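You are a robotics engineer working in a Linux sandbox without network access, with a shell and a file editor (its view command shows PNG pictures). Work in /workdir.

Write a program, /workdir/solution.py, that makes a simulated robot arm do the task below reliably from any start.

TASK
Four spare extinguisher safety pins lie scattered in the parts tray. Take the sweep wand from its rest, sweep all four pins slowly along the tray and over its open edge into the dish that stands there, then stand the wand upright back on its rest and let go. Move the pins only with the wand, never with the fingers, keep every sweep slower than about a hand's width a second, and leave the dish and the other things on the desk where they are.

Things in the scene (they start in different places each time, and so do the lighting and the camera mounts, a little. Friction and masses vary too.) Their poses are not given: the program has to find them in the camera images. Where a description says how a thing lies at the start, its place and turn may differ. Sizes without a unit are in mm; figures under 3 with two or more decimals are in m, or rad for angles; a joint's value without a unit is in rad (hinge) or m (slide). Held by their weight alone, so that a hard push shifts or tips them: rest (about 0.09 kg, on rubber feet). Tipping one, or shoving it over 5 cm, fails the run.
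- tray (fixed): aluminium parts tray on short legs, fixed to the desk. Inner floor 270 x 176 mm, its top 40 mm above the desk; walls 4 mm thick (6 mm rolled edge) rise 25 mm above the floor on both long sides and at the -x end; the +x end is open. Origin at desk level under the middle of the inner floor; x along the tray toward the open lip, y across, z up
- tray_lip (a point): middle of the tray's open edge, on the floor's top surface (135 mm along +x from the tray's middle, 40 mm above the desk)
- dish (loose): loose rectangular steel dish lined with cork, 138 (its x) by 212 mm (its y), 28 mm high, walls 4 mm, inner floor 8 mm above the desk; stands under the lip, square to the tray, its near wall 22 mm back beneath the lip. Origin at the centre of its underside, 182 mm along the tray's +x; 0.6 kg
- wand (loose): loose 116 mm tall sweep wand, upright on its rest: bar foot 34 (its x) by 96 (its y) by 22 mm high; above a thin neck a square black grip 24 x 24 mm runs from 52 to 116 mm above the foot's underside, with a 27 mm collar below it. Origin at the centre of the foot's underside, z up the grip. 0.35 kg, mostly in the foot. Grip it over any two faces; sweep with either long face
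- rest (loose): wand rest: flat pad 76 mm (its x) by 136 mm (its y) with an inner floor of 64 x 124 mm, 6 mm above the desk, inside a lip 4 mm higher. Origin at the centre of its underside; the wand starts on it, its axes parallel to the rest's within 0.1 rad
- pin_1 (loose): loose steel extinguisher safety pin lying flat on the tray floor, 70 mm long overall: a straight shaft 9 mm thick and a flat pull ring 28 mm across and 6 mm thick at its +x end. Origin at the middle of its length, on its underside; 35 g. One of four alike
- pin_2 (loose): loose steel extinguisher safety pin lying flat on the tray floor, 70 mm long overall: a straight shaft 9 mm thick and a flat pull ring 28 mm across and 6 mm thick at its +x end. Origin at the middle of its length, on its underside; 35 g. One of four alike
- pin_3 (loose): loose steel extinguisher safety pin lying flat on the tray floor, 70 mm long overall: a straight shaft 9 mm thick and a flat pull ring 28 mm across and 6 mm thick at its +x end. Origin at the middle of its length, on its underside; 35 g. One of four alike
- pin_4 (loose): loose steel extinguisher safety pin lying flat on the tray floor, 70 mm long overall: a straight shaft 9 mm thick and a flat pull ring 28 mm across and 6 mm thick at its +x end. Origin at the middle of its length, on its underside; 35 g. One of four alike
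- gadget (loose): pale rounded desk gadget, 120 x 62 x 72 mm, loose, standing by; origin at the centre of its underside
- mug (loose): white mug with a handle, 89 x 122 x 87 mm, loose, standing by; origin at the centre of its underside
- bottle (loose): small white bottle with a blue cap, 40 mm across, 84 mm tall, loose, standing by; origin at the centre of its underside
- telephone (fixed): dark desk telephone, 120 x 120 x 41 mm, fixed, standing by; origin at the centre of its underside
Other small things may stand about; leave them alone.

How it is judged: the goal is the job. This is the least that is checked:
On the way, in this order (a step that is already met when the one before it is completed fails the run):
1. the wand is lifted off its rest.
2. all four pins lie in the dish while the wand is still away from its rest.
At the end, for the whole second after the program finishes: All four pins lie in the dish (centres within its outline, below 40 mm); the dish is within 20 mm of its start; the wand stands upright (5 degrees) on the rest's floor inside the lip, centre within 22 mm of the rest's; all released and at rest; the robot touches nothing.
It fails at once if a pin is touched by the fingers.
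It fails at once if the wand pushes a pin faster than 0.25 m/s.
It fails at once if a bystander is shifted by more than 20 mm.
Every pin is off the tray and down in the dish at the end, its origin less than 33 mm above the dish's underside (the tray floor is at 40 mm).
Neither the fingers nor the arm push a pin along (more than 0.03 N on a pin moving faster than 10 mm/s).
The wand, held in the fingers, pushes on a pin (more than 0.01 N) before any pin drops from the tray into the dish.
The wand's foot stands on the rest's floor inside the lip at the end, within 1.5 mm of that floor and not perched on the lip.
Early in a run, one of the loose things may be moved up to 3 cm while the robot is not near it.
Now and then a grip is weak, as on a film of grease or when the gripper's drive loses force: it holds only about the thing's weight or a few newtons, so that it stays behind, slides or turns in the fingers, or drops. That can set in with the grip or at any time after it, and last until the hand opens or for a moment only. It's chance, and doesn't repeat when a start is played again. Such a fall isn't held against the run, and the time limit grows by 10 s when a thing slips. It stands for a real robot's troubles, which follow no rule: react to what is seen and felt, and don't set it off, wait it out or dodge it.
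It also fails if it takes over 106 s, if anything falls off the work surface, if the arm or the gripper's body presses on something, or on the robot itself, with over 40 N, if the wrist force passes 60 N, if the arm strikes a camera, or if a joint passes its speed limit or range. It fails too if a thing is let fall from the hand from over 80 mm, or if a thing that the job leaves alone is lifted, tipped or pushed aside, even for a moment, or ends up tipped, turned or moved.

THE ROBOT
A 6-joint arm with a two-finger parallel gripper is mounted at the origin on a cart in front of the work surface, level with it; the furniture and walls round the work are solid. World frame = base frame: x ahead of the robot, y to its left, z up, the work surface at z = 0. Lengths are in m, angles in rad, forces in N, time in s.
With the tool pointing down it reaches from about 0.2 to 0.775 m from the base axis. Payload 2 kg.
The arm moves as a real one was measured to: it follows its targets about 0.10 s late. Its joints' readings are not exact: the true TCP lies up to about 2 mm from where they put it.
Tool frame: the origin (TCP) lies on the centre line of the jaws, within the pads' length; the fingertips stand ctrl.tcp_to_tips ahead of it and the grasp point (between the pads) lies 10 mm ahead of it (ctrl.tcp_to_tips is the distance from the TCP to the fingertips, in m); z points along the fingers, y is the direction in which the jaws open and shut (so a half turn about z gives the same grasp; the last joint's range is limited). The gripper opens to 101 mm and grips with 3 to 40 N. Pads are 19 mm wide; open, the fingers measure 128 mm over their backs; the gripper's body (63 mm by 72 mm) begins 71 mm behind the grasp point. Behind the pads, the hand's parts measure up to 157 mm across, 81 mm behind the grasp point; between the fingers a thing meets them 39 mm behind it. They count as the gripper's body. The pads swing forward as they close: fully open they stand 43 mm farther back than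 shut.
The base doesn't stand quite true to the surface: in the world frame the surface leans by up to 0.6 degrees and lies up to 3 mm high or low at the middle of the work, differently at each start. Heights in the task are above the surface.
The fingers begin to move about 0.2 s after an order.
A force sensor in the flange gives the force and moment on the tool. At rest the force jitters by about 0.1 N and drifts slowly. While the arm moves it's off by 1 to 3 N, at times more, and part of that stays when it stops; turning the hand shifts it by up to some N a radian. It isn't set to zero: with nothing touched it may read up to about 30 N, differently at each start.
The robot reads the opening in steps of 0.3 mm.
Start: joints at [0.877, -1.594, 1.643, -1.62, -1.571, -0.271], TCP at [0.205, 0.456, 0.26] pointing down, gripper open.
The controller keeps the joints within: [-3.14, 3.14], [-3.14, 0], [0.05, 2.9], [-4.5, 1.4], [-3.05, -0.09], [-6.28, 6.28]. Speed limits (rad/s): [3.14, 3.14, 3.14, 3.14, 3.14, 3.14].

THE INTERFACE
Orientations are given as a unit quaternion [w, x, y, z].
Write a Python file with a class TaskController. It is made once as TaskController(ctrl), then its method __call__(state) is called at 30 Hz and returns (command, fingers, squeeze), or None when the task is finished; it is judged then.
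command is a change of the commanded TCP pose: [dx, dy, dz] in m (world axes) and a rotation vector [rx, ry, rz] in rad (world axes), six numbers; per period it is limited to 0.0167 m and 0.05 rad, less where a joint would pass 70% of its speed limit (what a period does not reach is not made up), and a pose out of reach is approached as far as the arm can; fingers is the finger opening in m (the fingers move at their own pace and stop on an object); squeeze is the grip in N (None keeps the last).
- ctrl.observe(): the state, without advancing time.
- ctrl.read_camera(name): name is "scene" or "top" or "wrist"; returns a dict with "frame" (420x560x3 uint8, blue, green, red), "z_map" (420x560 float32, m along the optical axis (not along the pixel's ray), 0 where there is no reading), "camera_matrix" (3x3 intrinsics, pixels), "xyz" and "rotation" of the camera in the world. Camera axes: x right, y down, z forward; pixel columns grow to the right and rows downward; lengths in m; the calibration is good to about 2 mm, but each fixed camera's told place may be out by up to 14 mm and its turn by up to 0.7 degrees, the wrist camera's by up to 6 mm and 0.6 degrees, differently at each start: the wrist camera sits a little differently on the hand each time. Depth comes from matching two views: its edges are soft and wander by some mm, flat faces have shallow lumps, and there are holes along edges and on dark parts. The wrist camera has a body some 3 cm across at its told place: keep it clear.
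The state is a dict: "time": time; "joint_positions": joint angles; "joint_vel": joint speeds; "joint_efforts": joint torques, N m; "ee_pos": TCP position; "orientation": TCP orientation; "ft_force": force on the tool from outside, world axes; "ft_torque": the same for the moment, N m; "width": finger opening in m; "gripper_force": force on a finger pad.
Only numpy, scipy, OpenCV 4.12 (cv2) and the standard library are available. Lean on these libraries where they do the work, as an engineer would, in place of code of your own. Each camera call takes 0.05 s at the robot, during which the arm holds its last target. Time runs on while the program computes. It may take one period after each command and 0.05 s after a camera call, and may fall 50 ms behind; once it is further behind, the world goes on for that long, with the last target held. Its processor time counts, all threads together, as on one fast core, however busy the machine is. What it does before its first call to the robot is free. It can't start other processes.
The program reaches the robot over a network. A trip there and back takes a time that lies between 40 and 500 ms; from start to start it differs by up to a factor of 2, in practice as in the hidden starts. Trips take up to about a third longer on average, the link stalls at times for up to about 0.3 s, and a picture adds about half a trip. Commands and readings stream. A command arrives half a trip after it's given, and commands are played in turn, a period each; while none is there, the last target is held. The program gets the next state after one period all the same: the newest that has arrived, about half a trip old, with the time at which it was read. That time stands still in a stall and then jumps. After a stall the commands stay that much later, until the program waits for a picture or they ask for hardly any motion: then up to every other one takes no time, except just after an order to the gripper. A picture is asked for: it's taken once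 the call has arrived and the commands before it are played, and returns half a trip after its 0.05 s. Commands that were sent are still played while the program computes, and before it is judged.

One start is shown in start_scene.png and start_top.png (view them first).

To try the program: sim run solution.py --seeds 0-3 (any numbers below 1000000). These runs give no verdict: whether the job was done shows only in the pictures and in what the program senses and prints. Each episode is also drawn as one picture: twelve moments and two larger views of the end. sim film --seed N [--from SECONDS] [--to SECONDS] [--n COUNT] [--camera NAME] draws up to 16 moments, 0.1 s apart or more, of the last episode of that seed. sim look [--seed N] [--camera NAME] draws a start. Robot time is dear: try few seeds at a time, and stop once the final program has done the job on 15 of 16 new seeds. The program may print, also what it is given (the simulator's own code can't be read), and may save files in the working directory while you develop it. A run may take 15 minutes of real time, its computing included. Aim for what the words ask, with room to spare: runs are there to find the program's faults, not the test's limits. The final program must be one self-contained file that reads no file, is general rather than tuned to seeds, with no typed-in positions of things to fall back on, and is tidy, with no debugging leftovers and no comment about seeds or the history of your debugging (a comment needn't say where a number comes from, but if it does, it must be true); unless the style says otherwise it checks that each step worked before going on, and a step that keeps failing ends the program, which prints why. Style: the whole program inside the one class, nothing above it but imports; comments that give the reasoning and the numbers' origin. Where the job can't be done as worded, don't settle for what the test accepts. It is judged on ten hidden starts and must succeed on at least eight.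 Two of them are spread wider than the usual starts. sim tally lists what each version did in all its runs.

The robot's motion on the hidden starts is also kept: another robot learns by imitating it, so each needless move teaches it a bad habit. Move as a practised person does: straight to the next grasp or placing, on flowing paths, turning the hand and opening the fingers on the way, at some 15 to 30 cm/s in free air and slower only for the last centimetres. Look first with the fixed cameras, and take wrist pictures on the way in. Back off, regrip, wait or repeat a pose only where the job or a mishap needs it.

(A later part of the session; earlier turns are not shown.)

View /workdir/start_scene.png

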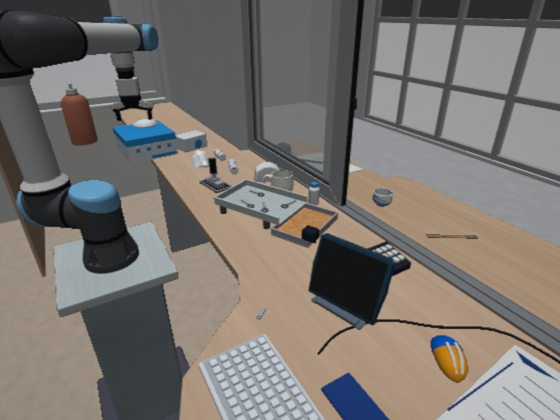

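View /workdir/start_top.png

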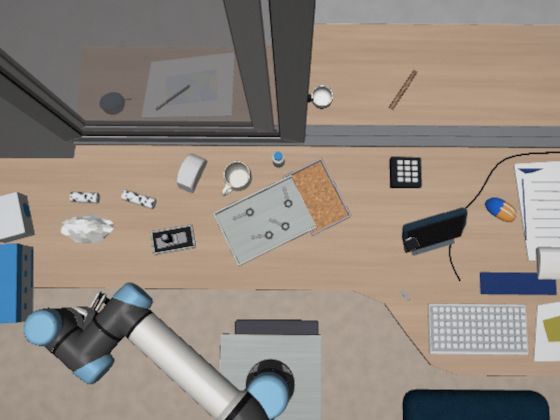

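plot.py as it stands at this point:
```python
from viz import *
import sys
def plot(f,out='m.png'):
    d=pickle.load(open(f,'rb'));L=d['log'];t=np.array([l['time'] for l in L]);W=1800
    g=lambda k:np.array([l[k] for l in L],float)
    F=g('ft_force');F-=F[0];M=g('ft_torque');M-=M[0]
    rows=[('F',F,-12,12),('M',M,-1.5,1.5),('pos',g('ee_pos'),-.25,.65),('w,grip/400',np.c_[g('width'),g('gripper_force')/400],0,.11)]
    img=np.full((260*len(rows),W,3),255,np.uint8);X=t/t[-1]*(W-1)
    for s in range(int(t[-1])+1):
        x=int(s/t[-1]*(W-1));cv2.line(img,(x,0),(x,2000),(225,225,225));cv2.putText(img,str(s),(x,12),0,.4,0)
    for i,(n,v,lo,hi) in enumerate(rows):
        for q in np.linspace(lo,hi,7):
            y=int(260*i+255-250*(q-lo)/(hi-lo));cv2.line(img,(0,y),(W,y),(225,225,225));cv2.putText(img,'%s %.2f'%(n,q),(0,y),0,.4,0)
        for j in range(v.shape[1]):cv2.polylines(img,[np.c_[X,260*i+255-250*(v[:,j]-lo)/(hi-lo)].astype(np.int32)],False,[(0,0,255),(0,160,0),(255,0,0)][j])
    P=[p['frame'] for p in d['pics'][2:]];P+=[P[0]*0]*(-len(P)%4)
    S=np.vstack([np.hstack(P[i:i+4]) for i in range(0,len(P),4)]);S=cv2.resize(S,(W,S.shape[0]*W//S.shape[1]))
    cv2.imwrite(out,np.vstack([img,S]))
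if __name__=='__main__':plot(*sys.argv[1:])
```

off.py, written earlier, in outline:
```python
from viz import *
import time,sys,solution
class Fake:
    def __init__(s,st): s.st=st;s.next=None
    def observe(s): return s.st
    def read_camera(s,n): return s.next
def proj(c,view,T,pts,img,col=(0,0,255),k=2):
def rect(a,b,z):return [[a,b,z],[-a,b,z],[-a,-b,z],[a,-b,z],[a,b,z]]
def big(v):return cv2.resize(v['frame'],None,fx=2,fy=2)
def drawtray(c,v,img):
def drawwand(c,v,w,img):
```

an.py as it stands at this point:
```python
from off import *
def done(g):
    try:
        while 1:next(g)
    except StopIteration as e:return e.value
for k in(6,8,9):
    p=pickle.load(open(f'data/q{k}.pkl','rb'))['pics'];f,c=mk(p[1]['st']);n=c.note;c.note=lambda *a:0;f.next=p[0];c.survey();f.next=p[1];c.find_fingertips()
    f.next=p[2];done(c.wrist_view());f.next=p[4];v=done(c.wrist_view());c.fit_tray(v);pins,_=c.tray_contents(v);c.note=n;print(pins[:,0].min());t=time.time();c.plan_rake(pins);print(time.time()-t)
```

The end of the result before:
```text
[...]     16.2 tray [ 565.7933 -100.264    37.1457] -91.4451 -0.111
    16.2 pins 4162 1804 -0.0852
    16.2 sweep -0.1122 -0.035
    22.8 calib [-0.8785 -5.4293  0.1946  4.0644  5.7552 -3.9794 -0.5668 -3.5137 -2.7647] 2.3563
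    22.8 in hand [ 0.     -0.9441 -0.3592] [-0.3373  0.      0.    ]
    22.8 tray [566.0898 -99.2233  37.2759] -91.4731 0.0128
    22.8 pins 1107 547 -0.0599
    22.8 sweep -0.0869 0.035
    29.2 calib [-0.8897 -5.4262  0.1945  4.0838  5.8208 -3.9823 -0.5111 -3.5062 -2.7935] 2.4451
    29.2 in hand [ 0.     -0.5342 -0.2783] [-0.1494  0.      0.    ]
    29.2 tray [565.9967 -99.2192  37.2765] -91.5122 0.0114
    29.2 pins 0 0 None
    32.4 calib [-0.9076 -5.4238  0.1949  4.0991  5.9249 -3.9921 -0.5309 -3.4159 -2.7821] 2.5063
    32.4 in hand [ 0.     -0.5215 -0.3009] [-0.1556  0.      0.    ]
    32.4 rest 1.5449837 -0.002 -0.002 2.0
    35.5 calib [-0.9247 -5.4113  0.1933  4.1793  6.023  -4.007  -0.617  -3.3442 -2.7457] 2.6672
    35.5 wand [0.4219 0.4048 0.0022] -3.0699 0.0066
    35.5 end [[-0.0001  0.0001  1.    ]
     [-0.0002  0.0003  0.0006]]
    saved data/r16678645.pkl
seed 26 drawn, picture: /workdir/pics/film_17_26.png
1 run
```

```bash
cd /workdir; python3 plot.py data/r16678645.pkl; python3 plot.py data/r16600401.pkl m2.png
```

View /workdir/m.png

View /workdir/m2.png

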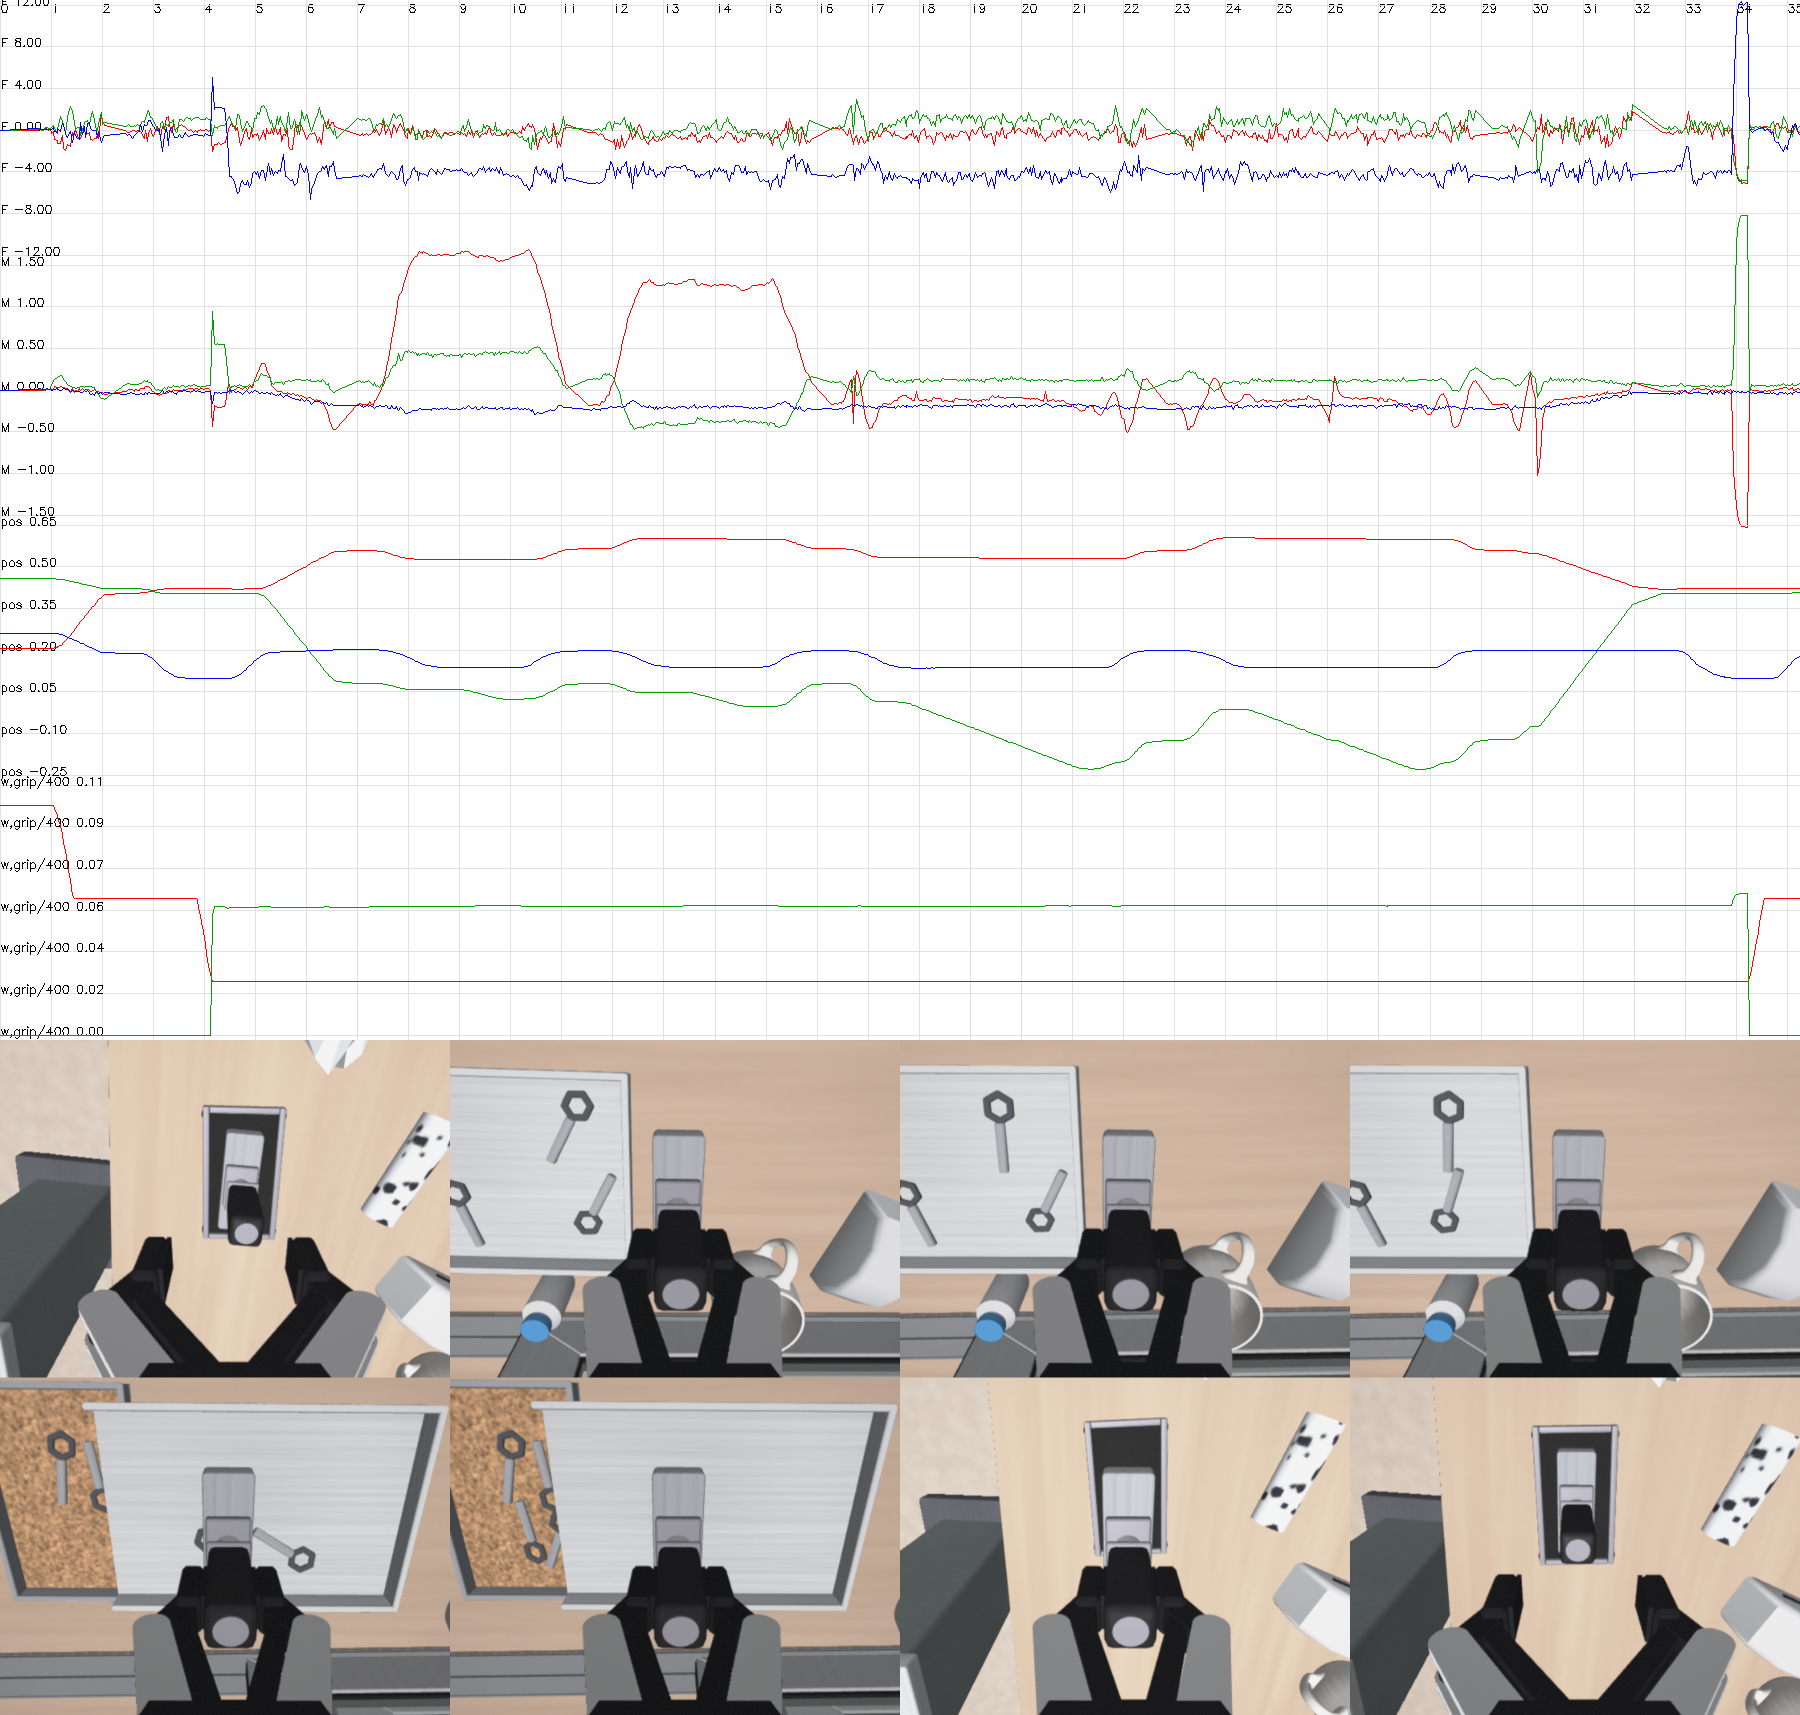

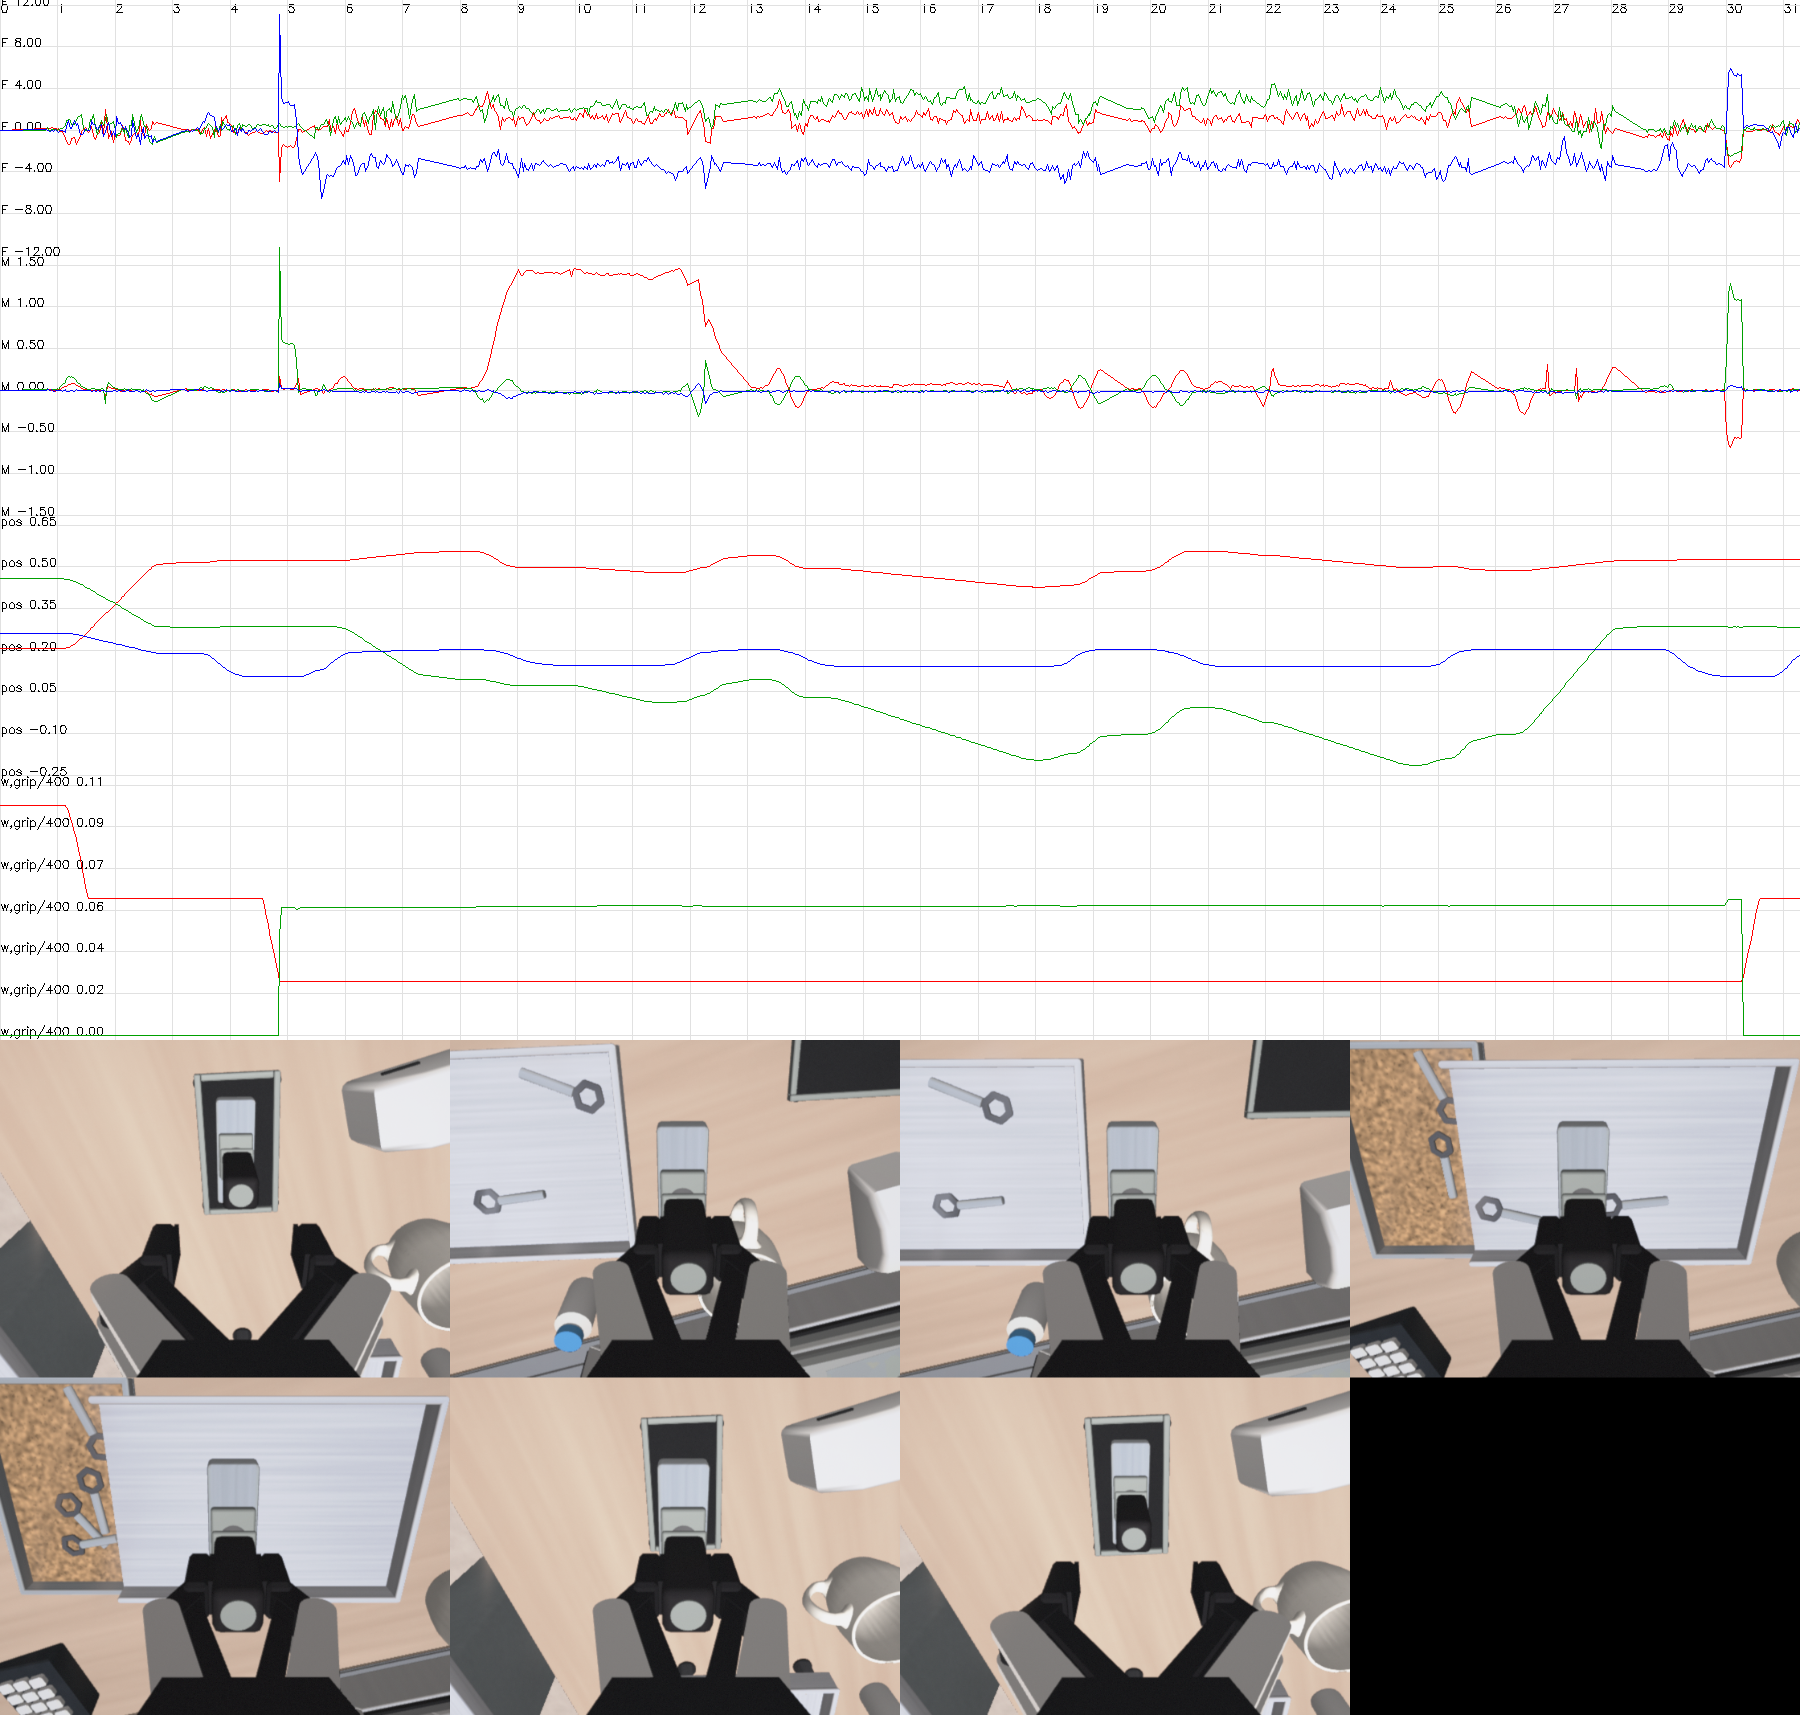

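```bash
cd /workdir; cat > an.py <<'E'
from off import *
import glob
q=[0.877,-1.594,1.643,-1.62,-1.571,-0.271]
a=[0,-.425,-.3922,0,0,0];d=[.1625,0,0,.1333,.0997,.0996];al=[np.pi/2,0,0,np.pi/2,-np.pi/2,0];T=np.diag([-1.,-1,1,1])
for i in range(6):
    c,s=np.cos(q[i]),np.sin(q[i]);ca,sa=np.cos(al[i]),np.sin(al[i]);T=T@np.array([[c,-s*ca,s*sa,a[i]*c],[s,c*ca,-c*sa,a[i]*s],[0,sa,ca,d[i]],[0,0,0,1]]);print(T[:3,3])
img=np.full((900,1800,3),255,np.uint8)
for j,k in enumerate((0,2,5)):
    D=pickle.load(open(f'data/p{k}.pkl','rb'))
    for n,col in(('top',(0,0,0)),('scene',(0,0,255))):
        P=cloud(D[n]).reshape(-1,3);P=P[(P[:,2]>.1)&(P[:,2]<.6)&(abs(P[:,1])<.7)&(P[:,0]>0)&(P[:,0]<.95)]
        img[(850-(P[:,1]+.7)*600).astype(int),(P[:,0]*600+600*j).astype(int)]=col
        W=P[(P[:,0]>.7)&(abs(P[:,1]-.15)<.2)];print(n,np.percentile(W[:,0],[1,10,50]))
        W=P[np.hypot(P[:,0]-.205,P[:,1]-.456)<.03];print(W[:,2].max() if len(W) else 0)
cv2.imwrite('m.png',img)
for f in glob.glob('data/r16[56]*.pkl'):
    L=pickle.load(open(f,'rb'))['log'];t,i=np.unique([l['time'] for l in L],return_index=True);P=np.array([L[k]['ee_pos'] for k in i]);v=np.linalg.norm(P[3:]-P[:-3],axis=1)/(t[3:]-t[:-3]);low=(P[3:,2]<.147)&(P[:-3,2]<.147)&(t[3:]>9)&(t[3:]<t[-1]-5);print(v[low].max(),v.max())
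E
python3 an.py
```

View /workdir/m.png

```text
[0.     0.     0.1625]
[-0.0063 -0.0076  0.5874]
[0.2442 0.2936 0.5682]
[0.1417 0.3788 0.5682]
[0.2055 0.4555 0.5682]
[0.2055 0.4555 0.4686]
top [0.7631 0.7678 0.7742]
0.5997796281830234
scene [0.7742 0.7794 0.7837]
0.5065985513270741
top [0.7821 0.7868 0.7921]
0.5984955614724128
scene [0.7571 0.7624 0.7677]
0.5208873439418278
top [0.7626 0.7688 0.776 ]
0.5990994991945335
scene [0.7583 0.7637 0.7697]
0.5145579540100258
0.08949212499029158 0.2504390432005409
0.09218000002934397 0.2504978613976609
0.08412295270738332 0.25038914292526665
```

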